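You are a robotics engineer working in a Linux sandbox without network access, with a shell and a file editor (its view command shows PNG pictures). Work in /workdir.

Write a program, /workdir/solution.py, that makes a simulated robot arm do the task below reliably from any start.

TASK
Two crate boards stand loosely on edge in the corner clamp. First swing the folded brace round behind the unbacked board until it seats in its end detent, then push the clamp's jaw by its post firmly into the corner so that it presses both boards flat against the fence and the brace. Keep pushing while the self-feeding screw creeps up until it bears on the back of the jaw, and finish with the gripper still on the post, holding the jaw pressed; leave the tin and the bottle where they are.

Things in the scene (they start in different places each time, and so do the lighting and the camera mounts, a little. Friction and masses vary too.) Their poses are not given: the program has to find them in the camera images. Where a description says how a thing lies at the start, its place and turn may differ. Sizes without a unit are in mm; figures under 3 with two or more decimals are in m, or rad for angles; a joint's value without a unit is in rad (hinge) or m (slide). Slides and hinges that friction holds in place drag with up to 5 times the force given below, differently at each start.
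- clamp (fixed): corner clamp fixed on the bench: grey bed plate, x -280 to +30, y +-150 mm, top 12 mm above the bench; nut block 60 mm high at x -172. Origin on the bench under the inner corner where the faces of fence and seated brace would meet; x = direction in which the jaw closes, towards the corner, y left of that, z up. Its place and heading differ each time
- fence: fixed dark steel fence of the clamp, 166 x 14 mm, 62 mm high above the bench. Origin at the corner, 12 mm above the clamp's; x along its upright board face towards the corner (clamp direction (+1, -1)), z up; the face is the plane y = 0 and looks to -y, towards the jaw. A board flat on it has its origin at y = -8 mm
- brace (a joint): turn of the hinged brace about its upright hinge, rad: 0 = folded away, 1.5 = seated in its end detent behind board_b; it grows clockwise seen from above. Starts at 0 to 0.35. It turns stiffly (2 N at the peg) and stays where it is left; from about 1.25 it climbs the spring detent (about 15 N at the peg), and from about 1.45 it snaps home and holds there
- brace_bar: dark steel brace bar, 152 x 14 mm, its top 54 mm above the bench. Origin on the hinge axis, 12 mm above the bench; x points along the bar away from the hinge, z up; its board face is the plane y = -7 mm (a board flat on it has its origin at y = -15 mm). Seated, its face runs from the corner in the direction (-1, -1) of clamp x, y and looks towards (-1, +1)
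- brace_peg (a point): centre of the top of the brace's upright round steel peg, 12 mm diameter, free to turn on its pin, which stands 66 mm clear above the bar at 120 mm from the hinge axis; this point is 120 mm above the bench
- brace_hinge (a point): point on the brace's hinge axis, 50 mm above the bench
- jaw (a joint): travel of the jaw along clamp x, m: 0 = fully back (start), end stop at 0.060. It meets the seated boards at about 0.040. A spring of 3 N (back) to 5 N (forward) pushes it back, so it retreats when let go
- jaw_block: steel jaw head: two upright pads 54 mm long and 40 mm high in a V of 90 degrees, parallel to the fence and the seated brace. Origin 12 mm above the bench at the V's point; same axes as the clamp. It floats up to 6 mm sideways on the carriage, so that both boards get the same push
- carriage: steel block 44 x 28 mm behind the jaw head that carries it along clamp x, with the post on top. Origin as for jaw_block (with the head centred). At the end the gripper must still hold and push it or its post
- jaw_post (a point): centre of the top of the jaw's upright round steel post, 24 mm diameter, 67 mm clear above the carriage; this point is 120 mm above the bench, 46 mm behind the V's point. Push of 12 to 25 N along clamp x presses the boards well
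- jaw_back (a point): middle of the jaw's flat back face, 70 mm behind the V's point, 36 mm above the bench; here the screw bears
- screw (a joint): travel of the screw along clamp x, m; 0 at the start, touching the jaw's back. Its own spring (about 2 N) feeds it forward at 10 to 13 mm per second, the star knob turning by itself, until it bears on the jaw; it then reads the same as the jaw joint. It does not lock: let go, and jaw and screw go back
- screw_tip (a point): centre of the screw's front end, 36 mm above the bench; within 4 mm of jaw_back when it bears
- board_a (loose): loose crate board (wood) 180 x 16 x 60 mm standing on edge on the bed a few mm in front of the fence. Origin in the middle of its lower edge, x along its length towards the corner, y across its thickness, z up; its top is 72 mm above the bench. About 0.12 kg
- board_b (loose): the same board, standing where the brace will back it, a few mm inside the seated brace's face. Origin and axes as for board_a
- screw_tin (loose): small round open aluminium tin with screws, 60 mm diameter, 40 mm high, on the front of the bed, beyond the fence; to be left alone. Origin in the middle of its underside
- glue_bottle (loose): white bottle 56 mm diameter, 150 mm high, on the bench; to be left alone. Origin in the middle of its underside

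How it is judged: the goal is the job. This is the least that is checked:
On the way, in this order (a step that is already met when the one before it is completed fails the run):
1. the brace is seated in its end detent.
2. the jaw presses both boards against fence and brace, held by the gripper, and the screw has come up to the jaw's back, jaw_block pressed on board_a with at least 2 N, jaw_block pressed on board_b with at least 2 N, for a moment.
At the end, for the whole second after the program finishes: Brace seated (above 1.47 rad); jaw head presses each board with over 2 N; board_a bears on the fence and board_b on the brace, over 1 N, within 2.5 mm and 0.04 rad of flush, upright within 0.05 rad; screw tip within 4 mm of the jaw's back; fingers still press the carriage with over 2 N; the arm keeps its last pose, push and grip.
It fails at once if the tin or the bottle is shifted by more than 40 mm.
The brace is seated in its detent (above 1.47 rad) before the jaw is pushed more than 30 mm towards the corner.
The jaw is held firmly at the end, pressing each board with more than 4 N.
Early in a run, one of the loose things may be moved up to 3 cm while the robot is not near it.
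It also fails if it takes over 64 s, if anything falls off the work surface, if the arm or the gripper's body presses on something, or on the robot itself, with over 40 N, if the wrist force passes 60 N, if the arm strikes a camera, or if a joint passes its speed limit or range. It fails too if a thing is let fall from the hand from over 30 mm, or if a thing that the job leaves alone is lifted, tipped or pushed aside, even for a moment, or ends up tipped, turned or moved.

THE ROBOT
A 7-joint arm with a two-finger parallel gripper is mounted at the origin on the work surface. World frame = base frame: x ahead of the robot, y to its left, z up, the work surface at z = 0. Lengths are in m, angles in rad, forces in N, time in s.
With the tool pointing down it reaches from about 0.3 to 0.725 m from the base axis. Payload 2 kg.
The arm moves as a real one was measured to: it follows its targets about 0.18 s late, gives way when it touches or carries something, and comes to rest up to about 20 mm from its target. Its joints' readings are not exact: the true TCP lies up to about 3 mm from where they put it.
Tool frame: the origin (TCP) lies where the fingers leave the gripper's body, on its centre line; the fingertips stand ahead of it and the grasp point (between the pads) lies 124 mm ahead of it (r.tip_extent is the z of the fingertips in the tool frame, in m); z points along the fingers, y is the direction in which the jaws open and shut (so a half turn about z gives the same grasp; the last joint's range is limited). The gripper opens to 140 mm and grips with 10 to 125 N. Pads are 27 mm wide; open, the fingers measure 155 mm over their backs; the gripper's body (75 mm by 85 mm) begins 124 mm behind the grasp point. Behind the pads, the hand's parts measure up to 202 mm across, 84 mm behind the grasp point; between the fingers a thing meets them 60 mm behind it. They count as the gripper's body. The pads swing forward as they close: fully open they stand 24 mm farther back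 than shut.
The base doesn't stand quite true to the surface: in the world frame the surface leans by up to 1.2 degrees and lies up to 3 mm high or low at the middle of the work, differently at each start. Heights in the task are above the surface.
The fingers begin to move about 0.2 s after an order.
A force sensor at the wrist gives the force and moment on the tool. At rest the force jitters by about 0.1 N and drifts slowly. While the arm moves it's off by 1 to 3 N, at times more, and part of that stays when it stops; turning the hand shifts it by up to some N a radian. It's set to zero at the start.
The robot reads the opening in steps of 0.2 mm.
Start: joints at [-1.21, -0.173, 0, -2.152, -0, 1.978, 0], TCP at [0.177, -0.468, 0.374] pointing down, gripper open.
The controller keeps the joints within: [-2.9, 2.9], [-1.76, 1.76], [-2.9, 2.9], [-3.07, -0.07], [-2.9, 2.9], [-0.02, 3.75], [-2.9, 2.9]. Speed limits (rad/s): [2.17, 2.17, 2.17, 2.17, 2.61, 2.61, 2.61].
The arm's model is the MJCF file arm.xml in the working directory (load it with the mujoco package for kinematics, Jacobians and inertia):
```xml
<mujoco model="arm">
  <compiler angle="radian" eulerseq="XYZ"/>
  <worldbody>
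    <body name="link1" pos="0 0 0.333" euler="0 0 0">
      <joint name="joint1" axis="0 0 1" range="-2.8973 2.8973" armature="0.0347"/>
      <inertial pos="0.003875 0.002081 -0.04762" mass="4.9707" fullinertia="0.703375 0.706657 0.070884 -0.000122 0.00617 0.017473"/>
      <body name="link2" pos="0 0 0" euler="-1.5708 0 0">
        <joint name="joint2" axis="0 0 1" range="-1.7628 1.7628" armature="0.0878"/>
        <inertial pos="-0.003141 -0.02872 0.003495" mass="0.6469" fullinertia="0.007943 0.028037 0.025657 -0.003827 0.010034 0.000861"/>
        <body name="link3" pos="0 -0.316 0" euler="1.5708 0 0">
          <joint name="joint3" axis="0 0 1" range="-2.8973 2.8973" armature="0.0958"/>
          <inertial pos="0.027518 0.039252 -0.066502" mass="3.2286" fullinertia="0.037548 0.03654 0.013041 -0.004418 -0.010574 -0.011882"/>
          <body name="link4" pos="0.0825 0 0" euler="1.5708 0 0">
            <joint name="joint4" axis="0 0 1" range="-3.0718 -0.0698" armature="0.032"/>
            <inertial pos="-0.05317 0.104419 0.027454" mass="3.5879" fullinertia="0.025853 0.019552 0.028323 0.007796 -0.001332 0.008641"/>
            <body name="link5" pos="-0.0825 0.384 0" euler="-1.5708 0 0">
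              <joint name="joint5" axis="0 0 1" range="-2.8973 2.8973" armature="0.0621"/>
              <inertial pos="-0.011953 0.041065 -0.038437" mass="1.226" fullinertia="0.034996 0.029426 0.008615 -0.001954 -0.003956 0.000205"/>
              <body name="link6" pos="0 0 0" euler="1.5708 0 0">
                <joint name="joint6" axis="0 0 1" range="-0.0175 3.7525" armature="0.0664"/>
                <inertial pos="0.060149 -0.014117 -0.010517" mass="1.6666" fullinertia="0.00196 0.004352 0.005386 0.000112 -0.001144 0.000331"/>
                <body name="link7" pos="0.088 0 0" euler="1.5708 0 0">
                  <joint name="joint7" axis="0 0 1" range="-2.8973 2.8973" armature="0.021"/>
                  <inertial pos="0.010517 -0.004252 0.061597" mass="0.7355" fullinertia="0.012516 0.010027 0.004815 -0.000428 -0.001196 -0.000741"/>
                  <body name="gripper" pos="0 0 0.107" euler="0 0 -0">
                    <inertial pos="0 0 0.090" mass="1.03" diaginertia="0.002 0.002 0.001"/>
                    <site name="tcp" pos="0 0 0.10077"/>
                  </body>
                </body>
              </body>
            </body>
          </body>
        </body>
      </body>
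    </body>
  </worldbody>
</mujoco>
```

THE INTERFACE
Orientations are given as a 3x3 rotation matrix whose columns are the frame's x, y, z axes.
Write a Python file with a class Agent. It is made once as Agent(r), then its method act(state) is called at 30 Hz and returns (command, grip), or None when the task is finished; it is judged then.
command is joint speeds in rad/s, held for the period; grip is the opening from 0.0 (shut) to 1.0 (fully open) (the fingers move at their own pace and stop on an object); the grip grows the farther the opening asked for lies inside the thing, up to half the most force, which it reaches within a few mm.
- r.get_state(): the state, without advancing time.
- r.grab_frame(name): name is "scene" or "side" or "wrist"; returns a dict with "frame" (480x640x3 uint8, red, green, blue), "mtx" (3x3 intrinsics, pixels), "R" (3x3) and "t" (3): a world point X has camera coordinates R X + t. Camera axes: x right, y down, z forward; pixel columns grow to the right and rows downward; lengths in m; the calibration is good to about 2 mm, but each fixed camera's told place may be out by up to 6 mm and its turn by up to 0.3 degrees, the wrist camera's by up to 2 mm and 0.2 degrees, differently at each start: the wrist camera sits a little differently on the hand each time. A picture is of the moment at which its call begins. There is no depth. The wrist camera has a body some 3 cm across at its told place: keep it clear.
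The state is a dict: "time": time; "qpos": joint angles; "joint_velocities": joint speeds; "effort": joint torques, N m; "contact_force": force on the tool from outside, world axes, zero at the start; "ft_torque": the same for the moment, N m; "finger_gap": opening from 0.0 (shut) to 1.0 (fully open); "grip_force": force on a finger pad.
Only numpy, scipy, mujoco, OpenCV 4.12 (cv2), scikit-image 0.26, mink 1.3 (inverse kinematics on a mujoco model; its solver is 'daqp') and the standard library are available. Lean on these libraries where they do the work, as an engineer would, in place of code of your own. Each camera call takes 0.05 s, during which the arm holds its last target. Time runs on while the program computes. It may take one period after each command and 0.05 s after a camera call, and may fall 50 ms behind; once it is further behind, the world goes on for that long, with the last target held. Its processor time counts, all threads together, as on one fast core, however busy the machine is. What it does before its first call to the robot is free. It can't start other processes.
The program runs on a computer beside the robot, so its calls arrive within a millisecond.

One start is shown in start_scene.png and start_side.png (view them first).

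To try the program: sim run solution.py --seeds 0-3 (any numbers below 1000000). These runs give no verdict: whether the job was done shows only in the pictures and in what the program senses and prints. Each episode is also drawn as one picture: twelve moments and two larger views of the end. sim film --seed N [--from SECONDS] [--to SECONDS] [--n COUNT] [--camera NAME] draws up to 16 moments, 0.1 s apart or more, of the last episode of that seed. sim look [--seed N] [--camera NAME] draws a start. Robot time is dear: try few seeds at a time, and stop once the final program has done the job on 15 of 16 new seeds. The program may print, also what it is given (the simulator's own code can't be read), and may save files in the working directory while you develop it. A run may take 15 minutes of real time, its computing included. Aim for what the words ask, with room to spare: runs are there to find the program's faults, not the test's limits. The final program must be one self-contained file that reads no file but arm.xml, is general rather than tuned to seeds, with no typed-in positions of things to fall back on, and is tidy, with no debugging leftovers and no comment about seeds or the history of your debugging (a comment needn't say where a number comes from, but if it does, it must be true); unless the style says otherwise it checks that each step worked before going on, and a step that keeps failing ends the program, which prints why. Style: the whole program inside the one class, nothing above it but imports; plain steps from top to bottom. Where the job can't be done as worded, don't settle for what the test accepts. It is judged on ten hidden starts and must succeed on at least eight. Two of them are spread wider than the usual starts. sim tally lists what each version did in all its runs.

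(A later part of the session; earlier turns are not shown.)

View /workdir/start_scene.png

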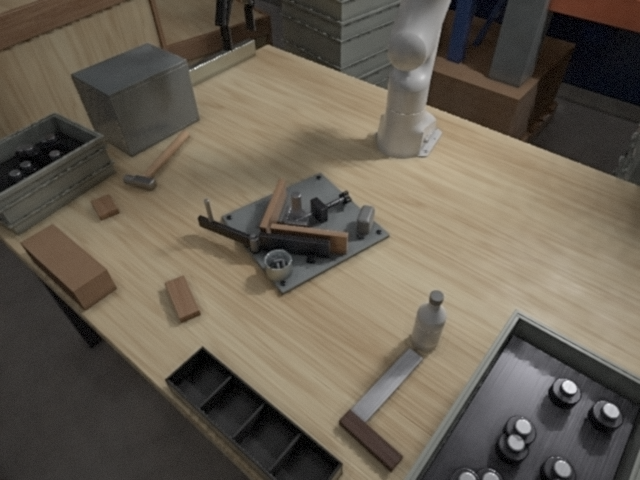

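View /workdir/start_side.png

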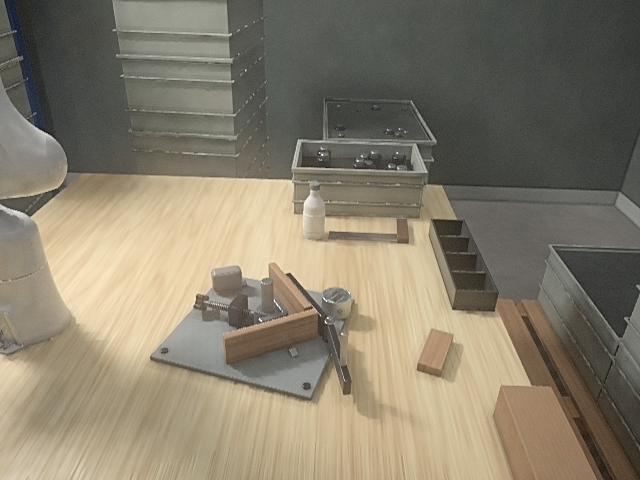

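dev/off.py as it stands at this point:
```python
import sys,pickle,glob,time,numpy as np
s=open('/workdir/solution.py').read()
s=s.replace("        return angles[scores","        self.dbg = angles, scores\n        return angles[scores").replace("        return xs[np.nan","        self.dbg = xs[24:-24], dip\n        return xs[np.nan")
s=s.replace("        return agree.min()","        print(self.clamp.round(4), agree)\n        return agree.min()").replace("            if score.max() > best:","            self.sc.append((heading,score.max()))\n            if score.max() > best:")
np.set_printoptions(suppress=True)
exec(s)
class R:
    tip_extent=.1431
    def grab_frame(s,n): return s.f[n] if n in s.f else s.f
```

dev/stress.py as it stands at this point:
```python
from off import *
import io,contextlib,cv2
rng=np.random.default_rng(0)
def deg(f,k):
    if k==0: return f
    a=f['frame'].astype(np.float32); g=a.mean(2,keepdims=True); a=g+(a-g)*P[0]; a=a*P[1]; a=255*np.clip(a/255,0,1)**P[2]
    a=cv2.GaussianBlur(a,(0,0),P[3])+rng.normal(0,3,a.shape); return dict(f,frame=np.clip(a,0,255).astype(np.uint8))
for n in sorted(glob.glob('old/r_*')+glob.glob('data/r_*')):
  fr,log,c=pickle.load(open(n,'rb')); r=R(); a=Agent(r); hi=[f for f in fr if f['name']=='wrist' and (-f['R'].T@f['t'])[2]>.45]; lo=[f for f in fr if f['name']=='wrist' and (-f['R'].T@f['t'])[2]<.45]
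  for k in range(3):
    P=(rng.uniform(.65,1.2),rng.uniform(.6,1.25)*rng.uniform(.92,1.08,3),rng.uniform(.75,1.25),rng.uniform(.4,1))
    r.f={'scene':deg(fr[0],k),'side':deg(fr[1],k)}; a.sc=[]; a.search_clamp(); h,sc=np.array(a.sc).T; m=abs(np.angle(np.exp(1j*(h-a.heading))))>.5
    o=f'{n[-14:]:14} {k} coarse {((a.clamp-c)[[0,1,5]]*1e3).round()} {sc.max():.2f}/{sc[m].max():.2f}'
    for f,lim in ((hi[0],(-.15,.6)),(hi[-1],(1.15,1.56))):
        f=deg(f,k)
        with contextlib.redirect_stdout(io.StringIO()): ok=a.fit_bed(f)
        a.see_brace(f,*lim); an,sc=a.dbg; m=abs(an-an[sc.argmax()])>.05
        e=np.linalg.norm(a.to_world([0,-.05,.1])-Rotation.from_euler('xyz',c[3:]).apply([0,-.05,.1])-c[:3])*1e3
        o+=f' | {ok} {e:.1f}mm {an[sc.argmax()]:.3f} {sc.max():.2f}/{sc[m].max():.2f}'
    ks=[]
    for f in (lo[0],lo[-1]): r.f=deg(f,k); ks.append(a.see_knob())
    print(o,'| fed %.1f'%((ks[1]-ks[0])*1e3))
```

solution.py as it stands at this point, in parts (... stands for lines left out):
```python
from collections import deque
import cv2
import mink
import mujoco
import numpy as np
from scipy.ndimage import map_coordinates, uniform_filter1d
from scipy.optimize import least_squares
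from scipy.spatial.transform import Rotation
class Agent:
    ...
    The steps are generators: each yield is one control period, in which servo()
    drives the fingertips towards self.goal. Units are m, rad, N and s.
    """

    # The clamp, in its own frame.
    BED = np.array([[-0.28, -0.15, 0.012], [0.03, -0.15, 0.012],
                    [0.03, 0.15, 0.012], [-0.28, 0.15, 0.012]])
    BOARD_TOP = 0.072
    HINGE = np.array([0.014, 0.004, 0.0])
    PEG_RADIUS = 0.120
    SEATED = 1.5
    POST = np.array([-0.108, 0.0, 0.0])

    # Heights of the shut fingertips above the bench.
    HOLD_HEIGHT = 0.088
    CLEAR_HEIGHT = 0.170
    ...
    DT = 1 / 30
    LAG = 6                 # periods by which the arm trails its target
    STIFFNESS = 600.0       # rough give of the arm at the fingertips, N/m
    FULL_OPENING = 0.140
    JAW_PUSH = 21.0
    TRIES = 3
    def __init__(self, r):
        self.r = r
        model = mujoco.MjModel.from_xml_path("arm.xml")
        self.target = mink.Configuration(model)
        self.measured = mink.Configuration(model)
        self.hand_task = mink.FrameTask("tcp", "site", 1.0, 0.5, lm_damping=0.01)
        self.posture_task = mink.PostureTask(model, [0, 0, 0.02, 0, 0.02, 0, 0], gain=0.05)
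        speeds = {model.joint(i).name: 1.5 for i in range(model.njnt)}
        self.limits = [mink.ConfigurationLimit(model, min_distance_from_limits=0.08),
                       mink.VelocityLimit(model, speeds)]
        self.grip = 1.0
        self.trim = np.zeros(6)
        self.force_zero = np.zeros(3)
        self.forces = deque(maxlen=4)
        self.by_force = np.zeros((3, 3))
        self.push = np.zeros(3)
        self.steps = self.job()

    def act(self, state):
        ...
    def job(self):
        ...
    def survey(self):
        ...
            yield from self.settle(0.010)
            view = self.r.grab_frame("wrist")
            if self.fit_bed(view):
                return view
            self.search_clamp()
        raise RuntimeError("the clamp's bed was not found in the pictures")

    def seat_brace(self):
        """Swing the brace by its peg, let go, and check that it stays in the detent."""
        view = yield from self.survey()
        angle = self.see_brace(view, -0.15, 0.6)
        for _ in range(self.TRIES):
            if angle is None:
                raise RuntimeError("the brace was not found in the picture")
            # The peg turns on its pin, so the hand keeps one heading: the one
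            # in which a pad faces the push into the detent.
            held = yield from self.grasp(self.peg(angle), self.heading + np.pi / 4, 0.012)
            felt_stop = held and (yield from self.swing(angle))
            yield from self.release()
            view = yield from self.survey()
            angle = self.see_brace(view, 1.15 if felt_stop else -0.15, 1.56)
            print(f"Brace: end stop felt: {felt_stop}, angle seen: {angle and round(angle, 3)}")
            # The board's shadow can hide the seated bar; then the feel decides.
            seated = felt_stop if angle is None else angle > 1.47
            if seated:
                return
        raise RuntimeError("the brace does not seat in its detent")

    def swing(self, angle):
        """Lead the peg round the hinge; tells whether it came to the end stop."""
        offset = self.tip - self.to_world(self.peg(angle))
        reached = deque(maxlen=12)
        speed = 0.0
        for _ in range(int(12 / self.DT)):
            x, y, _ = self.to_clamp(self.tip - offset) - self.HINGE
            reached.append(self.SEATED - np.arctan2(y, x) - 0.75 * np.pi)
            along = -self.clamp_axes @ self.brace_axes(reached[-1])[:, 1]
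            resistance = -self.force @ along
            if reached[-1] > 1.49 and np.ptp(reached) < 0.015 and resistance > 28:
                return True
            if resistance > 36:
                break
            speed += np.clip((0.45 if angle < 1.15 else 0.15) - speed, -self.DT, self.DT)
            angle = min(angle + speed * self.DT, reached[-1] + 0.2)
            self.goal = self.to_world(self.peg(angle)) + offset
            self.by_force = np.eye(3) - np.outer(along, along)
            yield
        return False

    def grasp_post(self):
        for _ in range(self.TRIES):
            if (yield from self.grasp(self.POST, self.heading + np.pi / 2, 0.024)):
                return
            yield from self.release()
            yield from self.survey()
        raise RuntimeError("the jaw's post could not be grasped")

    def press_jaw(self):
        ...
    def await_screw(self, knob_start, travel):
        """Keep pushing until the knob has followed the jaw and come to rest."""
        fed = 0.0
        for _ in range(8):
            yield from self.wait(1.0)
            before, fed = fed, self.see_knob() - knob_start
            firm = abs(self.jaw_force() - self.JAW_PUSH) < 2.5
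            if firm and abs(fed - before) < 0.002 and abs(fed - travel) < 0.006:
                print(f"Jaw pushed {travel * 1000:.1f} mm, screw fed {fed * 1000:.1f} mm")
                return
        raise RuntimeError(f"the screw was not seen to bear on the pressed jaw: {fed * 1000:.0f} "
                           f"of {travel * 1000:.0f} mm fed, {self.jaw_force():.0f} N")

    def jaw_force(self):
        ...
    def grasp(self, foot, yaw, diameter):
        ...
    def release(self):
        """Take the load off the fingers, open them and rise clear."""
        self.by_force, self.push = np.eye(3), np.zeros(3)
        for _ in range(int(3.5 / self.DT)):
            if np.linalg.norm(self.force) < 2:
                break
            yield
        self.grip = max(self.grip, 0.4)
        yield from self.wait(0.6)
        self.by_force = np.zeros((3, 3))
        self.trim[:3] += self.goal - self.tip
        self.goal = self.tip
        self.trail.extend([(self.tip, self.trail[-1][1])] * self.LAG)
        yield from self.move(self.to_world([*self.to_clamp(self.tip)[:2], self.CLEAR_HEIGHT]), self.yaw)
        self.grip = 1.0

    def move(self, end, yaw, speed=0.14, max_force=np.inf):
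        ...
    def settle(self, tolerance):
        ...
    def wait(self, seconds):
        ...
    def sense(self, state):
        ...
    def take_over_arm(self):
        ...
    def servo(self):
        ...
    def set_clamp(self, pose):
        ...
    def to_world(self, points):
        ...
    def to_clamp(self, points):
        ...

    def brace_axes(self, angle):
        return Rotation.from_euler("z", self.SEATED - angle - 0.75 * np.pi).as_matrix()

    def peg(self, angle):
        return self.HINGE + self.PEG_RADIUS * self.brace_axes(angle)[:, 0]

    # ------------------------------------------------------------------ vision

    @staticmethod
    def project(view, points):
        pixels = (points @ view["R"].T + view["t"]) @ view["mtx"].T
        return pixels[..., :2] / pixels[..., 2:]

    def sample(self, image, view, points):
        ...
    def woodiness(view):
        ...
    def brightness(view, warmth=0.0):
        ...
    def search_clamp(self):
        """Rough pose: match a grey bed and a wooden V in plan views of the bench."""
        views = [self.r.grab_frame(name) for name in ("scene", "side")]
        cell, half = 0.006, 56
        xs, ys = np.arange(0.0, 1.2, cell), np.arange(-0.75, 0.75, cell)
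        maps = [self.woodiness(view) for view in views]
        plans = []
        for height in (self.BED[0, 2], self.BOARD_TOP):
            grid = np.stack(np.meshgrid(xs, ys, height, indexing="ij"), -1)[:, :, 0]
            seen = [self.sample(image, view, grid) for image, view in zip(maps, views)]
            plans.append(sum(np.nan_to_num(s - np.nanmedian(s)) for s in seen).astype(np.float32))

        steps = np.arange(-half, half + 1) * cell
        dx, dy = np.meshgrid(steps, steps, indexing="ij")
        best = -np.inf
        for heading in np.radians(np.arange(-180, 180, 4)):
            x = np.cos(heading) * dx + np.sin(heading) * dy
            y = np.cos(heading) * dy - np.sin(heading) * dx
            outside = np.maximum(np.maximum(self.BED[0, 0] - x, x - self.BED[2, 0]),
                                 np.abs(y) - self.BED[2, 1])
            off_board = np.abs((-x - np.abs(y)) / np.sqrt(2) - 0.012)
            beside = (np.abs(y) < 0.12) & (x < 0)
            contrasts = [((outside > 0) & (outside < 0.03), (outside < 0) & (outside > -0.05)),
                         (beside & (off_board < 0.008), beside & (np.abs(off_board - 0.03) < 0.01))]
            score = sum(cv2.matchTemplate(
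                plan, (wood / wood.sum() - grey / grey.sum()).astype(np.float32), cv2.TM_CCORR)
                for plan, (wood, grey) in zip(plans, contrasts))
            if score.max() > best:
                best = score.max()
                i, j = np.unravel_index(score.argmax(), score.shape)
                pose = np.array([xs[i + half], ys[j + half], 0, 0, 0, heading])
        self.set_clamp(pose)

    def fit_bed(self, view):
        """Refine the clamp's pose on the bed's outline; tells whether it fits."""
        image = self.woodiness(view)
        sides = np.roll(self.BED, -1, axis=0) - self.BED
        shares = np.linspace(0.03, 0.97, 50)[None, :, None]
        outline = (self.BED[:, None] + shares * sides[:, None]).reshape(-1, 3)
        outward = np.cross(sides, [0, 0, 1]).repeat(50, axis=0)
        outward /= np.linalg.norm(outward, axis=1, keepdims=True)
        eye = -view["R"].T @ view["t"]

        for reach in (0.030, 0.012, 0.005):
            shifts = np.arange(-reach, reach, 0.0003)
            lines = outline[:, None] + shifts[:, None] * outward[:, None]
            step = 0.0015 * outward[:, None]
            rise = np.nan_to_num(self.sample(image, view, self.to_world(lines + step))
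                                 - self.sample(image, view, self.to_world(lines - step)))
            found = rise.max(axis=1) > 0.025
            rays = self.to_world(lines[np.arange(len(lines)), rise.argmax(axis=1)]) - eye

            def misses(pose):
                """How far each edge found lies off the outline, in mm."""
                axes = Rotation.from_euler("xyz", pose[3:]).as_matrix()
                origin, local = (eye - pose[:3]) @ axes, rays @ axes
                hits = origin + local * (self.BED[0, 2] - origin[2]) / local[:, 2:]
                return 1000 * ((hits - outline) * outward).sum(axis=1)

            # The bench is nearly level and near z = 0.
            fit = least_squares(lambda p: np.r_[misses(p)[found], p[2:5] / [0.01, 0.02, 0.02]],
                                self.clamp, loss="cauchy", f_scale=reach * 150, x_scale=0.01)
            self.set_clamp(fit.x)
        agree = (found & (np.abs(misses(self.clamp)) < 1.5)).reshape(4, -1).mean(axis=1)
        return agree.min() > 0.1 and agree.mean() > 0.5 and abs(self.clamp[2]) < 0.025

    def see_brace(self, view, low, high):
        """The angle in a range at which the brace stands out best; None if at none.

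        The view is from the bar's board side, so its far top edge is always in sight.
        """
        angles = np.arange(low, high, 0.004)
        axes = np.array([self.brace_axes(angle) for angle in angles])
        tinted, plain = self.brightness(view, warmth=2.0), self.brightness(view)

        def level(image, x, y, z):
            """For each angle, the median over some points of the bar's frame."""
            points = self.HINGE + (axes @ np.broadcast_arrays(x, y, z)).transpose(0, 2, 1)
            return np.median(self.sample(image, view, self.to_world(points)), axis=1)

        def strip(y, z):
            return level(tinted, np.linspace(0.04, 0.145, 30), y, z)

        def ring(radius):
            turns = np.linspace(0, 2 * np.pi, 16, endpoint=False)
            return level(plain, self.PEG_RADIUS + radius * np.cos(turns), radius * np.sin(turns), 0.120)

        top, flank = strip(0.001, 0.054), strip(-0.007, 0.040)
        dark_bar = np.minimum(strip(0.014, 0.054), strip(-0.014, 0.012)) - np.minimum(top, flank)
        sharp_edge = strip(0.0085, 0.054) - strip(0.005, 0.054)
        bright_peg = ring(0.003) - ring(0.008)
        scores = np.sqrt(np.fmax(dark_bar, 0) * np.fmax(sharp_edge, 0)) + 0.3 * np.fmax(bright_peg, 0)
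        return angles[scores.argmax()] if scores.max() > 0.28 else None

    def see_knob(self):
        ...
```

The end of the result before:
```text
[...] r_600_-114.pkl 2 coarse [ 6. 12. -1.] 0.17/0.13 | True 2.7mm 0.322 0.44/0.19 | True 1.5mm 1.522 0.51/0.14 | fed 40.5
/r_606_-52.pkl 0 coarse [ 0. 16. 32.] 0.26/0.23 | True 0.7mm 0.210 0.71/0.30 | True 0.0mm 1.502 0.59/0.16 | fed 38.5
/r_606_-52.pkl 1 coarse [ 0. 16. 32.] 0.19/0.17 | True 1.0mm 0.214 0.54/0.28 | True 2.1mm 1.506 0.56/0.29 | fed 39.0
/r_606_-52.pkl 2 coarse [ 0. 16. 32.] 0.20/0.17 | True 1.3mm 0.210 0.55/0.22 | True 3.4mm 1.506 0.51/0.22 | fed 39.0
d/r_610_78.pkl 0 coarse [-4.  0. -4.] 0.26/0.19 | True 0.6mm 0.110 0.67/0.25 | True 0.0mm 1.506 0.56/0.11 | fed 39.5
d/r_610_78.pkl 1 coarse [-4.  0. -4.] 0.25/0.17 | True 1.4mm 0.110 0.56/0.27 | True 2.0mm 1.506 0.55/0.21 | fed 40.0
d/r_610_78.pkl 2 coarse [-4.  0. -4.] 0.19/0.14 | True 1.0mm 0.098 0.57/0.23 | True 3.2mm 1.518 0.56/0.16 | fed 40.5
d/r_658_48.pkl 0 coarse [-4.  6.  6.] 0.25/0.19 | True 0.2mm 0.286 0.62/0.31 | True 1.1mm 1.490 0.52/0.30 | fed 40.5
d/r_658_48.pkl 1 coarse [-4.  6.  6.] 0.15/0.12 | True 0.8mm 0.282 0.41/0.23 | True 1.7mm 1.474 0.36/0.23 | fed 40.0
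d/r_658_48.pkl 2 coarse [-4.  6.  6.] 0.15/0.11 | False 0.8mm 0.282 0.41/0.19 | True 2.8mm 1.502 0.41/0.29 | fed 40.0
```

```bash
cd /workdir; python - <<'E'
s=open('solution.py').read()
def rep(a,b):
    global s
    assert s.count(a)==1,a; s=s.replace(a,b)
rep("BOARD_TOP = 0.072","BOARD_MIDDLE = 0.042"); rep("self.BOARD_TOP","self.BOARD_MIDDLE")
rep("(beside & (off_board < 0.008), beside & (np.abs(off_board - 0.03) < 0.01))]","(beside & (off_board < 0.012), (outside < 0) & (off_board > 0.04))]")
rep("found = rise.max(axis=1) > 0.025","found = rise.max(axis=1) > 0.4 * np.median(rise.max(axis=1))")
rep("np.abs(misses(self.clamp)) < 1.5","np.abs(misses(self.clamp)) < 2")
open('solution.py','w').write(s)
E
sed -i 's/with contextlib.redirect_stdout(io.StringIO()): ok=a.fit_bed(f)/with contextlib.redirect_stdout(io.StringIO()) as t: ok=a.fit_bed(f)\n        ag=np.array(t.getvalue().split("[")[-1].strip("]\\n").split(),float); ok=f"{ok} {ag.min():.2f} {ag.mean():.2f}"/' dev/stress.py; python dev/stress.py
cat > dev/neg.py <<'E'
from off import *
for n in sorted(glob.glob('data/r_*'))[:3]:
  fr,log,c=pickle.load(open(n,'rb')); a=Agent(R())
  for d in ([.1,.1,0],[0,.07,0],[0,0,.6]):
    p=c.copy(); p[[0,1,5]]+=d; a.set_clamp(p); print(d,a.fit_bed(fr[2]))
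E
python dev/neg.py
```

```text
/r_542_160.pkl 0 coarse [-2.  2. 59.] 0.35/0.22 | True 0.56 0.81 0.7mm 0.010 1.00/0.41 | True 0.70 0.88 0.1mm 1.502 0.72/0.28 | fed 40.0
/r_542_160.pkl 1 coarse [-2.  2. 59.] 0.41/0.26 | True 0.56 0.81 1.1mm 0.002 1.06/0.42 | True 0.72 0.83 1.2mm 1.498 0.78/0.44 | fed 40.5
/r_542_160.pkl 2 coarse [-2.  2. 59.] 0.20/0.13 | True 0.60 0.76 1.1mm 0.014 0.75/0.31 | True 0.62 0.80 1.0mm 1.506 0.65/0.30 | fed 40.5
/r_550_115.pkl 0 coarse [-10.  11.  56.] 0.21/0.13 | True 0.58 0.83 0.9mm 0.126 0.77/0.26 | True 0.66 0.84 0.1mm 1.494 0.44/0.25 | fed 40.0
/r_550_115.pkl 1 coarse [-10.  11.  56.] 0.16/0.10 | True 0.48 0.73 1.6mm 0.130 0.53/0.24 | True 0.52 0.71 4.1mm 1.490 0.34/0.27 | fed 40.5
/r_550_115.pkl 2 coarse [-10.  11.  56.] 0.23/0.14 | True 0.60 0.80 2.7mm 0.130 0.70/0.28 | True 0.62 0.76 1.1mm 1.498 0.36/0.25 | fed 40.0
a/r_604_30.pkl 0 coarse [-4.  6. 41.] 0.33/0.20 | True 0.54 0.83 1.0mm 0.322 0.44/0.21 | True 0.62 0.85 0.3mm 1.490 0.41/0.11 | fed 39.5
a/r_604_30.pkl 1 coarse [-4.  6. 41.] 0.24/0.14 | True 0.34 0.67 1.1mm 0.310 0.33/0.20 | True 0.52 0.73 1.0mm 1.490 0.40/0.10 | fed 39.5
a/r_604_30.pkl 2 coarse [-4.  6. 41.] 0.28/0.17 | True 0.68 0.82 1.1mm 0.314 0.45/0.23 | True 0.56 0.79 2.5mm 1.490 0.45/0.17 | fed 40.0
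/r_611_163.pkl 0 coarse [-11.   5.  21.] 0.32/0.21 | True 0.58 0.85 1.2mm 0.098 0.87/0.30 | True 0.68 0.89 0.0mm 1.494 0.55/0.24 | fed 37.5
/r_611_163.pkl 1 coarse [-11.   5.  21.] 0.30/0.19 | True 0.58 0.84 2.6mm 0.106 0.77/0.33 | True 0.60 0.84 1.2mm 1.498 0.51/0.23 | fed 35.0
/r_611_163.pkl 2 coarse [-11.   5.  21.] 0.26/0.17 | True 0.58 0.81 2.1mm 0.114 0.77/0.36 | True 0.66 0.84 0.7mm 1.490 0.56/0.32 | fed 35.5
a/r_622_79.pkl 0 coarse [-4. -1. 36.] 0.28/0.17 | True 0.58 0.84 0.6mm 0.302 0.74/0.23 | True 0.70 0.87 0.0mm 1.490 0.67/0.27 | fed 41.0
a/r_622_79.pkl 1 coarse [-4. -1. 36.] 0.24/0.14 | True 0.32 0.61 1.7mm 0.306 0.53/0.24 | True 0.60 0.69 3.5mm 1.494 0.54/0.35 | fed 41.0
a/r_622_79.pkl 2 coarse [-4. -1. 36.] 0.23/0.14 | True 0.44 0.75 3.1mm 0.298 0.64/0.28 | True 0.62 0.81 2.0mm 1.490 0.61/0.26 | fed 41.0
a/r_652_89.pkl 0 coarse [2. 1. 4.] 0.29/0.19 | True 0.56 0.83 0.5mm 0.346 0.57/0.23 | True 0.70 0.87 0.0mm 1.498 0.72/0.24 | fed 41.0
a/r_652_89.pkl 1 coarse [2. 7. 4.] 0.21/0.13 | True 0.36 0.70 1.9mm 0.334 0.43/0.17 | True 0.60 0.73 0.8mm 1.482 0.56/0.22 | fed 41.0
a/r_652_89.pkl 2 coarse [2. 1. 4.] 0.21/0.14 | True 0.48 0.74 1.1mm 0.350 0.47/0.18 | True 0.60 0.81 0.4mm 1.498 0.57/0.23 | fed 41.0
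/r_576_175.pkl 0 coarse [-0.  5. 13.] 0.38/0.22 | True 0.44 0.83 2.1mm 0.102 0.77/0.25 | True 0.40 0.82 0.3mm 1.494 0.24/0.24 | fed 43.0
/r_576_175.pkl 1 coarse [-0.  5. 13.] 0.36/0.21 | True 0.42 0.77 2.4mm 0.106 0.64/0.27 | True 0.52 0.84 2.1mm 1.550 0.28/0.26 | fed 42.0
/r_576_175.pkl 2 coarse [-0.  5. 13.] 0.40/0.23 | True 0.46 0.79 2.9mm 0.102 0.71/0.31 | True 0.38 0.76 1.3mm 1.554 0.27/0.19 | fed 43.0
r_600_-114.pkl 0 coarse [-6.  6. 68.] 0.32/0.19 | True 0.56 0.82 0.5mm 0.330 0.70/0.26 | True 0.70 0.87 0.0mm 1.498 0.64/0.31 | fed 40.5
r_600_-114.pkl 1 coarse [-6.  6. 68.] 0.24/0.14 | True 0.56 0.76 0.3mm 0.326 0.49/0.23 | True 0.56 0.78 5.1mm 1.514 0.47/0.12 | fed 39.5
r_600_-114.pkl 2 coarse [-6.  6. 68.] 0.22/0.13 | True 0.52 0.74 2.8mm 0.334 0.44/0.19 | True 0.50 0.71 2.1mm 1.522 0.51/0.15 | fed 40.0
/r_606_-52.pkl 0 coarse [-6.  4. 32.] 0.38/0.26 | True 0.56 0.85 0.6mm 0.206 0.71/0.28 | True 0.70 0.89 0.3mm 1.502 0.60/0.17 | fed 38.5
/r_606_-52.pkl 1 coarse [-6.  4. 32.] 0.29/0.20 | True 0.54 0.81 0.9mm 0.214 0.55/0.29 | True 0.62 0.83 2.0mm 1.506 0.55/0.28 | fed 39.0
/r_606_-52.pkl 2 coarse [-6.  4. 32.] 0.29/0.20 | True 0.52 0.76 1.5mm 0.210 0.56/0.23 | True 0.58 0.76 2.7mm 1.510 0.51/0.21 | fed 39.0
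d/r_610_78.pkl 0 coarse [-4.  0. -4.] 0.28/0.18 | True 0.70 0.89 0.3mm 0.110 0.67/0.25 | True 0.72 0.89 0.1mm 1.506 0.56/0.11 | fed 39.5
d/r_610_78.pkl 1 coarse [-4.  0. -4.] 0.27/0.17 | True 0.62 0.81 1.9mm 0.110 0.57/0.26 | True 0.62 0.80 2.1mm 1.506 0.54/0.22 | fed 40.0
d/r_610_78.pkl 2 coarse [-4.  0. -4.] 0.21/0.13 | True 0.58 0.78 1.4mm 0.098 0.56/0.25 | True 0.58 0.74 3.1mm 1.518 0.56/0.17 | fed 40.0
d/r_658_48.pkl 0 coarse [-4. -0.  6.] 0.36/0.24 | True 0.62 0.85 0.1mm 0.286 0.62/0.31 | True 0.66 0.88 0.9mm 1.490 0.52/0.29 | fed 40.5
d/r_658_48.pkl 1 coarse [-4. -0.  6.] 0.23/0.15 | True 0.50 0.76 0.4mm 0.286 0.41/0.24 | True 0.50 0.77 1.3mm 1.474 0.36/0.23 | fed 40.0
d/r_658_48.pkl 2 coarse [-4. -0.  6.] 0.21/0.14 | True 0.56 0.76 0.4mm 0.282 0.41/0.21 | True 0.60 0.75 3.4mm 1.498 0.39/0.26 | fed 40.0
[ 0.6384  0.2665  0.0129  0.0267  0.0742 -0.1724] [0.24 0.4  0.2  0.28]
[0.1, 0.1, 0] False
[ 0.5471  0.1962 -0.0035  0.0162  0.0032 -0.1327] [0.04 0.52 0.14 0.92]
[0, 0.07, 0] False
[ 0.5385  0.18   -0.0003  0.0493 -0.1177  0.5209] [0.28 0.36 0.28 0.26]
[0, 0, 0.6] False
[ 0.6062  0.2118  0.079  -0.2026 -0.3378 -0.0225] [0.36 0.4  0.48 0.4 ]
[0.1, 0.1, 0] False
[ 0.4501  0.1959  0.382  -0.0041 -1.1009 -0.0564] [0.4  0.1  0.04 0.2 ]
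[0, 0.07, 0] False
[ 0.5339  0.1319  0.0109 -0.0461 -0.0561  0.5684] [0.26 0.32 0.28 0.32]
[0, 0, 0.6] False
[ 0.697   0.1419  0.0165 -0.1626  0.0152 -0.2573] [0.26 0.32 0.2  0.32]
[0.1, 0.1, 0] False
[ 0.6093  0.1035  0.0424  0.0039 -0.2442 -0.2553] [0.08 0.42 0.22 0.82]
[0, 0.07, 0] False
[ 0.6113  0.0377 -0.006   0.398   0.287   0.4009] [0.2  0.54 0.2  0.32]
[0, 0, 0.6] False
```

```bash
cd /workdir; python - <<'E'
s=open('solution.py').read()
def rep(a,b):
    global s
    assert s.count(a)==1,a; s=s.replace(a,b)
def between(a,b,new):
    global s
    i=s.index(a); j=s.index(b,i); s=s[:i]+new+s[j:]
rep("agree.min() > 0.1 and agree.mean() > 0.5 ","agree.min() > 0.2 and agree.mean() > 0.55 ")
between("    def seat_brace(self):","    def grasp_post",'''    def seat_brace(self):
        """Swing the brace by its peg, let go, and check that it stays in the detent."""
        view = yield from self.survey()
        angle, contrast = self.see_brace(view, -0.15, 0.6)
        for _ in range(self.TRIES):
            if contrast < 0.2:
                raise RuntimeError("the brace was not found in the picture")
            # The peg turns on its pin, so the hand keeps one heading: the one
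            # in which a pad faces the push into the detent.
            held = yield from self.grasp(self.peg(angle), self.heading + np.pi / 4, 0.012)
            felt_stop = held and (yield from self.swing())
            yield from self.release()
            view = yield from self.survey()
            angle, contrast = self.see_brace(view, 1.15 if felt_stop else -0.15, 1.56)
            print(f"Brace: end stop {'felt' if felt_stop else 'not felt'}, "
                  f"seen at {angle:.3f} rad with contrast {contrast:.2f}")
            # From 1.45 rad it snaps home. Where shadow hides the bar, the feel decides.
            seated = angle > 1.46 if contrast > 0.35 else felt_stop
            if seated:
                return
        raise RuntimeError("the brace does not seat in its detent")

    def swing(self):
        """Lead the peg round the hinge; tells whether it came to the end stop."""
        angle, speed = self.held_peg_angle(), 0.0
        reached = deque(maxlen=12)
        for _ in range(int(12 / self.DT)):
            reached.append(self.held_peg_angle())
            along = -self.clamp_axes @ self.brace_axes(reached[-1])[:, 1]
            resistance = -self.force @ along
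            if reached[-1] > 1.48 and np.ptp(reached) < 0.015 and resistance > 28:
                return True
            if resistance > 36:
                break
            speed += np.clip((0.45 if angle < 1.15 else 0.15) - speed, -self.DT, self.DT)
            angle = min(angle + speed * self.DT, reached[-1] + 0.2)
            self.goal = self.to_world([*self.peg(angle)[:2], self.HOLD_HEIGHT])
            self.by_force = np.eye(3) - np.outer(along, along)
            yield
        return False

''')
rep('''    # ------------------------------------------------------------------ vision''','''    def held_peg_angle(self):
        x, y, _ = self.to_clamp(self.tip) - self.HINGE
        return self.SEATED - np.arctan2(y, x) - 0.75 * np.pi

    # ------------------------------------------------------------------ vision''')
rep("The angle in a range at which the brace stands out best; None if at none.","The angle in a range at which the brace stands out best, and its contrast.")
rep("return angles[scores.argmax()] if scores.max() > 0.28 else None","return angles[scores.argmax()], scores.max()")
rep("abs(fed - travel) < 0.006","abs(fed - travel) < 0.007")
rep('''        self.by_force = np.zeros((3, 3))
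        self.trim[:3] += self.goal''','''        # Go on from where the hand is, without a jump in the arm's target.
        self.by_force = np.zeros((3, 3))
        self.trim[:3] += self.goal''')
rep('''        yield from self.move(self.to_world([*self.to_clamp(self.tip)[:2], self.CLEAR_HEIGHT]), self.yaw)
''','''        x, y, _ = self.to_clamp(self.tip)
        yield from self.move(self.to_world([x, y, self.CLEAR_HEIGHT]), self.yaw)
''')
open('solution.py','w').write(s)
E
cat solution.py
```

```text
from collections import deque

import cv2
import mink
import mujoco
import numpy as np
from scipy.ndimage import map_coordinates, uniform_filter1d
from scipy.optimize import least_squares
from scipy.spatial.transform import Rotation


class Agent:
    """Seats the corner clamp's brace, then presses the jaw and holds it.

    The steps are generators: each yield is one control period, in which servo()
    drives the fingertips towards self.goal. Units are m, rad, N and s.
    """

    # The clamp, in its own frame.
    BED = np.array([[-0.28, -0.15, 0.012], [0.03, -0.15, 0.012],
                    [0.03, 0.15, 0.012], [-0.28, 0.15, 0.012]])
    BOARD_MIDDLE = 0.042
    HINGE = np.array([0.014, 0.004, 0.0])
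    PEG_RADIUS = 0.120
    SEATED = 1.5
    POST = np.array([-0.108, 0.0, 0.0])

    # Heights of the shut fingertips above the bench.
    HOLD_HEIGHT = 0.088
    CLEAR_HEIGHT = 0.170

    # The arm and the hand.
    DT = 1 / 30
    LAG = 6                 # periods by which the arm trails its target
    STIFFNESS = 600.0       # rough give of the arm at the fingertips, N/m
    FULL_OPENING = 0.140
    JAW_PUSH = 21.0
    TRIES = 3

    def __init__(self, r):
        self.r = r
        model = mujoco.MjModel.from_xml_path("arm.xml")
        self.target = mink.Configuration(model)
        self.measured = mink.Configuration(model)
        self.hand_task = mink.FrameTask("tcp", "site", 1.0, 0.5, lm_damping=0.01)
        self.posture_task = mink.PostureTask(model, [0, 0, 0.02, 0, 0.02, 0, 0], gain=0.05)
        speeds = {model.joint(i).name: 1.5 for i in range(model.njnt)}
        self.limits = [mink.ConfigurationLimit(model, min_distance_from_limits=0.08),
                       mink.VelocityLimit(model, speeds)]
        self.grip = 1.0
        self.trim = np.zeros(6)
        self.force_zero = np.zeros(3)
        self.forces = deque(maxlen=4)
        self.by_force = np.zeros((3, 3))
        self.push = np.zeros(3)
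        self.steps = self.job()

    def act(self, state):
        self.sense(state)
        try:
            next(self.steps)
        except StopIteration:
            return None
        except RuntimeError as why:
            print(f"Stopped at {state['time']:.1f} s: {why}")
            return None
        return self.servo(), self.grip

    # ------------------------------------------------------------------ the job

    def job(self):
        self.take_over_arm()
        self.search_clamp()
        yield from self.seat_brace()
        yield from self.grasp_post()
        knob_start = self.see_knob()
        travel = yield from self.press_jaw()
        yield from self.await_screw(knob_start, travel)
        print(f"Done: holding the jaw with {self.jaw_force():.0f} N")

    def survey(self):
        """Measure the clamp from above; gives the picture taken."""
        for _ in range(self.TRIES):
            yield from self.move(self.to_world([-0.05, -0.06, 0.28]), self.heading, speed=0.25)
            yield from self.settle(0.010)
            view = self.r.grab_frame("wrist")
            if self.fit_bed(view):
                return view
            self.search_clamp()
        raise RuntimeError("the clamp's bed was not found in the pictures")

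    def seat_brace(self):
        """Swing the brace by its peg, let go, and check that it stays in the detent."""
        view = yield from self.survey()
        angle, contrast = self.see_brace(view, -0.15, 0.6)
        for _ in range(self.TRIES):
            if contrast < 0.2:
                raise RuntimeError("the brace was not found in the picture")
            # The peg turns on its pin, so the hand keeps one heading: the one
            # in which a pad faces the push into the detent.
            held = yield from self.grasp(self.peg(angle), self.heading + np.pi / 4, 0.012)
            felt_stop = held and (yield from self.swing())
            yield from self.release()
            view = yield from self.survey()
            angle, contrast = self.see_brace(view, 1.15 if felt_stop else -0.15, 1.56)
            print(f"Brace: end stop {'felt' if felt_stop else 'not felt'}, "
                  f"seen at {angle:.3f} rad with contrast {contrast:.2f}")
            # From 1.45 rad it snaps home. Where shadow hides the bar, the feel decides.
            seated = angle > 1.46 if contrast > 0.35 else felt_stop
            if seated:
                return
        raise RuntimeError("the brace does not seat in its detent")

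    def swing(self):
        """Lead the peg round the hinge; tells whether it came to the end stop."""
        angle, speed = self.held_peg_angle(), 0.0
        reached = deque(maxlen=12)
        for _ in range(int(12 / self.DT)):
            reached.append(self.held_peg_angle())
            along = -self.clamp_axes @ self.brace_axes(reached[-1])[:, 1]
            resistance = -self.force @ along
            if reached[-1] > 1.48 and np.ptp(reached) < 0.015 and resistance > 28:
                return True
            if resistance > 36:
                break
            speed += np.clip((0.45 if angle < 1.15 else 0.15) - speed, -self.DT, self.DT)
            angle = min(angle + speed * self.DT, reached[-1] + 0.2)
            self.goal = self.to_world([*self.peg(angle)[:2], self.HOLD_HEIGHT])
            self.by_force = np.eye(3) - np.outer(along, along)
            yield
        return False

    def grasp_post(self):
        for _ in range(self.TRIES):
            if (yield from self.grasp(self.POST, self.heading + np.pi / 2, 0.024)):
                return
            yield from self.release()
            yield from self.survey()
        raise RuntimeError("the jaw's post could not be grasped")

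    def press_jaw(self):
        """Push the jaw up to the boards and build up the force; gives its travel."""
        forward = self.clamp_axes[:, 0]
        start = self.tip.copy()
        self.by_force = np.eye(3)
        recent = deque(maxlen=15)
        for _ in range(int(10 / self.DT)):
            # Asking for only a little more than is felt keeps the approach slow.
            self.push = forward * min(self.JAW_PUSH, self.jaw_force() + 9)
            yield
            recent.append((self.tip - start) @ forward)
            firm = abs(self.jaw_force() - self.JAW_PUSH) < 2.5
            if firm and np.ptp(recent) < 0.001 and 0.035 < recent[-1] < 0.048:
                return recent[-1]
        raise RuntimeError(f"the jaw does not press the boards: {recent[-1] * 1000:.0f} mm "
                           f"of travel, {self.jaw_force():.0f} N")

    def await_screw(self, knob_start, travel):
        """Keep pushing until the knob has followed the jaw and come to rest."""
        fed = 0.0
        for _ in range(8):
            yield from self.wait(1.0)
            before, fed = fed, self.see_knob() - knob_start
            firm = abs(self.jaw_force() - self.JAW_PUSH) < 2.5
            if firm and abs(fed - before) < 0.002 and abs(fed - travel) < 0.007:
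                print(f"Jaw pushed {travel * 1000:.1f} mm, screw fed {fed * 1000:.1f} mm")
                return
        raise RuntimeError(f"the screw was not seen to bear on the pressed jaw: {fed * 1000:.0f} "
                           f"of {travel * 1000:.0f} mm fed, {self.jaw_force():.0f} N")

    def jaw_force(self):
        return -self.force @ self.clamp_axes[:, 0]

    # ------------------------------------------------------------------ handling

    def grasp(self, foot, yaw, diameter):
        """Grip the upright pin at a clamp-frame place; tells whether it is held."""
        # Of the two like grasps, take the one that turns the last joint least.
        x, y, _ = self.to_world(foot)
        yaw -= np.pi * np.round((yaw - np.arctan2(y, x)) / np.pi)
        self.grip = (diameter + 0.040) / self.FULL_OPENING
        yield from self.move(self.to_world([*foot[:2], self.CLEAR_HEIGHT]), yaw)
        yield from self.settle(0.003)
        self.force_zero += self.force
        clear = yield from self.move(self.to_world([*foot[:2], self.HOLD_HEIGHT]), yaw,
                                     speed=0.08, max_force=12)
        if not clear:
            return False
        yield from self.settle(0.0015)
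        self.force_zero += self.force
        self.grip = 0.0
        self.by_force = np.eye(3)
        yield from self.wait(1.2)
        gap = self.state["finger_gap"] * self.FULL_OPENING
        return abs(gap - diameter) < 0.006 and self.state["grip_force"] > 15

    def release(self):
        """Take the load off the fingers, open them and rise clear."""
        self.by_force, self.push = np.eye(3), np.zeros(3)
        for _ in range(int(3.5 / self.DT)):
            if np.linalg.norm(self.force) < 2:
                break
            yield
        self.grip = max(self.grip, 0.4)
        yield from self.wait(0.6)
        # Go on from where the hand is, without a jump in the arm's target.
        self.by_force = np.zeros((3, 3))
        self.trim[:3] += self.goal - self.tip
        self.goal = self.tip
        self.trail.extend([(self.tip, self.trail[-1][1])] * self.LAG)
        x, y, _ = self.to_clamp(self.tip)
        yield from self.move(self.to_world([x, y, self.CLEAR_HEIGHT]), self.yaw)
        self.grip = 1.0

    def move(self, end, yaw, speed=0.14, max_force=np.inf):
        """Go in a straight line; gives False if something blocks the way."""
        start, start_yaw = self.goal, self.yaw
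        seconds = max(0.7, np.linalg.norm(end - start) / speed, abs(yaw - start_yaw) / 0.8)
        for u in np.linspace(0, 1, int(seconds / self.DT) + 1)[1:]:
            share = u * u * (3 - 2 * u)
            self.goal = start + share * (end - start)
            self.yaw = start_yaw + share * (yaw - start_yaw)
            yield
            if np.linalg.norm(self.force) > max_force:
                return False
        return True

    def settle(self, tolerance):
        yield from self.wait(0.3)
        for _ in range(int(1.5 / self.DT)):
            still = np.abs(self.state["joint_velocities"]).max() < 0.03
            if still and np.linalg.norm(self.goal - self.tip) < tolerance:
                return
            yield

    def wait(self, seconds):
        for _ in range(round(seconds / self.DT)):
            yield

    # ------------------------------------------------------------------ arm control

    def sense(self, state):
        self.state = state
        self.measured.update(np.asarray(state["qpos"]))
        tcp = self.measured.get_transform_frame_to_world("tcp", "site")
        self.hand = Rotation.from_matrix(tcp.rotation().as_matrix())
        self.tip = tcp.translation() + self.hand.apply([0, 0, self.r.tip_extent])
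        self.forces.append(np.array(state["contact_force"]))
        self.force = np.mean(self.forces, axis=0) - self.force_zero

    def take_over_arm(self):
        self.target.update(self.measured.q)
        self.posture_task.set_target(self.measured.q)
        ahead = self.hand.apply([1, 0, 0])
        self.goal, self.yaw = self.tip, np.arctan2(ahead[1], ahead[0])
        self.trail = deque([(self.tip, self.hand)], maxlen=self.LAG)

    def servo(self):
        """Joint speeds for this period.

        The arm is soft, so its target is the goal plus a trim that integrates the
        error: of the force along the directions onto which self.by_force
        projects, of the pose in all others.
        """
        hand = Rotation.from_euler("xz", [np.pi, self.yaw])
        due_tip, due_hand = self.trail[0]
        pose_error = due_tip - self.tip
        force_error = (self.push + self.force) / self.STIFFNESS
        self.trim[:3] += 2.0 * self.DT * (pose_error + self.by_force @ (force_error - pose_error))
        self.trim[3:] += 2.0 * self.DT * (due_hand * self.hand.inv()).as_rotvec()
        self.trim = np.clip(self.trim, [-0.15] * 3 + [-0.4] * 3, [0.15] * 3 + [0.4] * 3)
        self.trail.append((self.goal, hand))

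        hand = Rotation.from_rotvec(self.trim[3:]) * hand
        tcp = self.goal + self.trim[:3] - hand.apply([0, 0, self.r.tip_extent])
        self.hand_task.set_target(mink.SE3.from_rotation_and_translation(
            mink.SO3.from_matrix(hand.as_matrix()), tcp))
        speeds = mink.solve_ik(self.target, [self.hand_task, self.posture_task], self.DT,
                               "daqp", damping=1e-4, limits=self.limits)
        self.target.integrate_inplace(speeds, self.DT)
        return speeds

    # ------------------------------------------------------------------ geometry

    def set_clamp(self, pose):
        """pose is x, y, z, roll, pitch, heading."""
        self.clamp, self.heading = pose, pose[5]
        self.clamp_axes = Rotation.from_euler("xyz", pose[3:]).as_matrix()

    def to_world(self, points):
        return np.asarray(points) @ self.clamp_axes.T + self.clamp[:3]

    def to_clamp(self, points):
        return (points - self.clamp[:3]) @ self.clamp_axes

    def brace_axes(self, angle):
        return Rotation.from_euler("z", self.SEATED - angle - 0.75 * np.pi).as_matrix()

    def peg(self, angle):
        return self.HINGE + self.PEG_RADIUS * self.brace_axes(angle)[:, 0]

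    def held_peg_angle(self):
        x, y, _ = self.to_clamp(self.tip) - self.HINGE
        return self.SEATED - np.arctan2(y, x) - 0.75 * np.pi

    # ------------------------------------------------------------------ vision

    @staticmethod
    def project(view, points):
        pixels = (points @ view["R"].T + view["t"]) @ view["mtx"].T
        return pixels[..., :2] / pixels[..., 2:]

    def sample(self, image, view, points):
        """The image's values at world points; NaN outside the picture."""
        pixels = self.project(view, points)
        return map_coordinates(image, [pixels[..., 1], pixels[..., 0]], order=1, cval=np.nan)

    @staticmethod
    def woodiness(view):
        """High on wood, near zero on grey steel, and little changed by shadows."""
        rgb = cv2.GaussianBlur(view["frame"].astype(np.float32), (0, 0), 0.7)
        return (rgb[..., 0] - rgb[..., 2]) / (rgb.sum(axis=2) + 20)

    @staticmethod
    def brightness(view, warmth=0.0):
        """Log brightness; with warmth, shaded wood counts as lighter than steel."""
        red, _, blue = cv2.split(view["frame"].astype(np.float32))
        return np.log(red + warmth * cv2.GaussianBlur(np.maximum(red - blue, 0), (0, 0), 0.7) + 20)

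    def search_clamp(self):
        """Rough pose: match a grey bed and a wooden V in plan views of the bench."""
        views = [self.r.grab_frame(name) for name in ("scene", "side")]
        cell, half = 0.006, 56
        xs, ys = np.arange(0.0, 1.2, cell), np.arange(-0.75, 0.75, cell)
        maps = [self.woodiness(view) for view in views]
        plans = []
        for height in (self.BED[0, 2], self.BOARD_MIDDLE):
            grid = np.stack(np.meshgrid(xs, ys, height, indexing="ij"), -1)[:, :, 0]
            seen = [self.sample(image, view, grid) for image, view in zip(maps, views)]
            plans.append(sum(np.nan_to_num(s - np.nanmedian(s)) for s in seen).astype(np.float32))

        steps = np.arange(-half, half + 1) * cell
        dx, dy = np.meshgrid(steps, steps, indexing="ij")
        best = -np.inf
        for heading in np.radians(np.arange(-180, 180, 4)):
            x = np.cos(heading) * dx + np.sin(heading) * dy
            y = np.cos(heading) * dy - np.sin(heading) * dx
            outside = np.maximum(np.maximum(self.BED[0, 0] - x, x - self.BED[2, 0]),
                                 np.abs(y) - self.BED[2, 1])
            off_board = np.abs((-x - np.abs(y)) / np.sqrt(2) - 0.012)
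            beside = (np.abs(y) < 0.12) & (x < 0)
            contrasts = [((outside > 0) & (outside < 0.03), (outside < 0) & (outside > -0.05)),
                         (beside & (off_board < 0.012), (outside < 0) & (off_board > 0.04))]
            score = sum(cv2.matchTemplate(
                plan, (wood / wood.sum() - grey / grey.sum()).astype(np.float32), cv2.TM_CCORR)
                for plan, (wood, grey) in zip(plans, contrasts))
            if score.max() > best:
                best = score.max()
                i, j = np.unravel_index(score.argmax(), score.shape)
                pose = np.array([xs[i + half], ys[j + half], 0, 0, 0, heading])
        self.set_clamp(pose)

    def fit_bed(self, view):
        """Refine the clamp's pose on the bed's outline; tells whether it fits."""
        image = self.woodiness(view)
        sides = np.roll(self.BED, -1, axis=0) - self.BED
        shares = np.linspace(0.03, 0.97, 50)[None, :, None]
        outline = (self.BED[:, None] + shares * sides[:, None]).reshape(-1, 3)
        outward = np.cross(sides, [0, 0, 1]).repeat(50, axis=0)
        outward /= np.linalg.norm(outward, axis=1, keepdims=True)
        eye = -view["R"].T @ view["t"]

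        for reach in (0.030, 0.012, 0.005):
            shifts = np.arange(-reach, reach, 0.0003)
            lines = outline[:, None] + shifts[:, None] * outward[:, None]
            step = 0.0015 * outward[:, None]
            rise = np.nan_to_num(self.sample(image, view, self.to_world(lines + step))
                                 - self.sample(image, view, self.to_world(lines - step)))
            found = rise.max(axis=1) > 0.4 * np.median(rise.max(axis=1))
            rays = self.to_world(lines[np.arange(len(lines)), rise.argmax(axis=1)]) - eye

            def misses(pose):
                """How far each edge found lies off the outline, in mm."""
                axes = Rotation.from_euler("xyz", pose[3:]).as_matrix()
                origin, local = (eye - pose[:3]) @ axes, rays @ axes
                hits = origin + local * (self.BED[0, 2] - origin[2]) / local[:, 2:]
                return 1000 * ((hits - outline) * outward).sum(axis=1)

            # The bench is nearly level and near z = 0.
            fit = least_squares(lambda p: np.r_[misses(p)[found], p[2:5] / [0.01, 0.02, 0.02]],
                                self.clamp, loss="cauchy", f_scale=reach * 150, x_scale=0.01)
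            self.set_clamp(fit.x)
        agree = (found & (np.abs(misses(self.clamp)) < 2)).reshape(4, -1).mean(axis=1)
        return agree.min() > 0.2 and agree.mean() > 0.55 and abs(self.clamp[2]) < 0.025

    def see_brace(self, view, low, high):
        """The angle in a range at which the brace stands out best, and its contrast.

        The view is from the bar's board side, so its far top edge is always in sight.
        """
        angles = np.arange(low, high, 0.004)
        axes = np.array([self.brace_axes(angle) for angle in angles])
        tinted, plain = self.brightness(view, warmth=2.0), self.brightness(view)

        def level(image, x, y, z):
            """For each angle, the median over some points of the bar's frame."""
            points = self.HINGE + (axes @ np.broadcast_arrays(x, y, z)).transpose(0, 2, 1)
            return np.median(self.sample(image, view, self.to_world(points)), axis=1)

        def strip(y, z):
            return level(tinted, np.linspace(0.04, 0.145, 30), y, z)

        def ring(radius):
            turns = np.linspace(0, 2 * np.pi, 16, endpoint=False)
            return level(plain, self.PEG_RADIUS + radius * np.cos(turns), radius * np.sin(turns), 0.120)

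        top, flank = strip(0.001, 0.054), strip(-0.007, 0.040)
        dark_bar = np.minimum(strip(0.014, 0.054), strip(-0.014, 0.012)) - np.minimum(top, flank)
        sharp_edge = strip(0.0085, 0.054) - strip(0.005, 0.054)
        bright_peg = ring(0.003) - ring(0.008)
        scores = np.sqrt(np.fmax(dark_bar, 0) * np.fmax(sharp_edge, 0)) + 0.3 * np.fmax(bright_peg, 0)
        return angles[scores.argmax()], scores.max()

    def see_knob(self):
        """Clamp x of the screw's star knob: a dark band between lighter ones."""
        view = self.r.grab_frame("wrist")
        xs = np.arange(-0.28, -0.18, 0.0005)
        turns = np.linspace(-0.7, 0.7, 9)[:, None]
        rim = np.stack(np.broadcast_arrays(xs, 0.017 * np.sin(turns), 0.036 + 0.017 * np.cos(turns)), -1)
        profile = self.sample(self.brightness(view), view, self.to_world(rim)).mean(axis=0)
        band, flank = uniform_filter1d(profile, 24), uniform_filter1d(profile, 8)
        dip = np.minimum(flank[:-48], flank[48:]) - band[24:-24]
        return xs[np.nan_to_num(dip).argmax() + 24]
```

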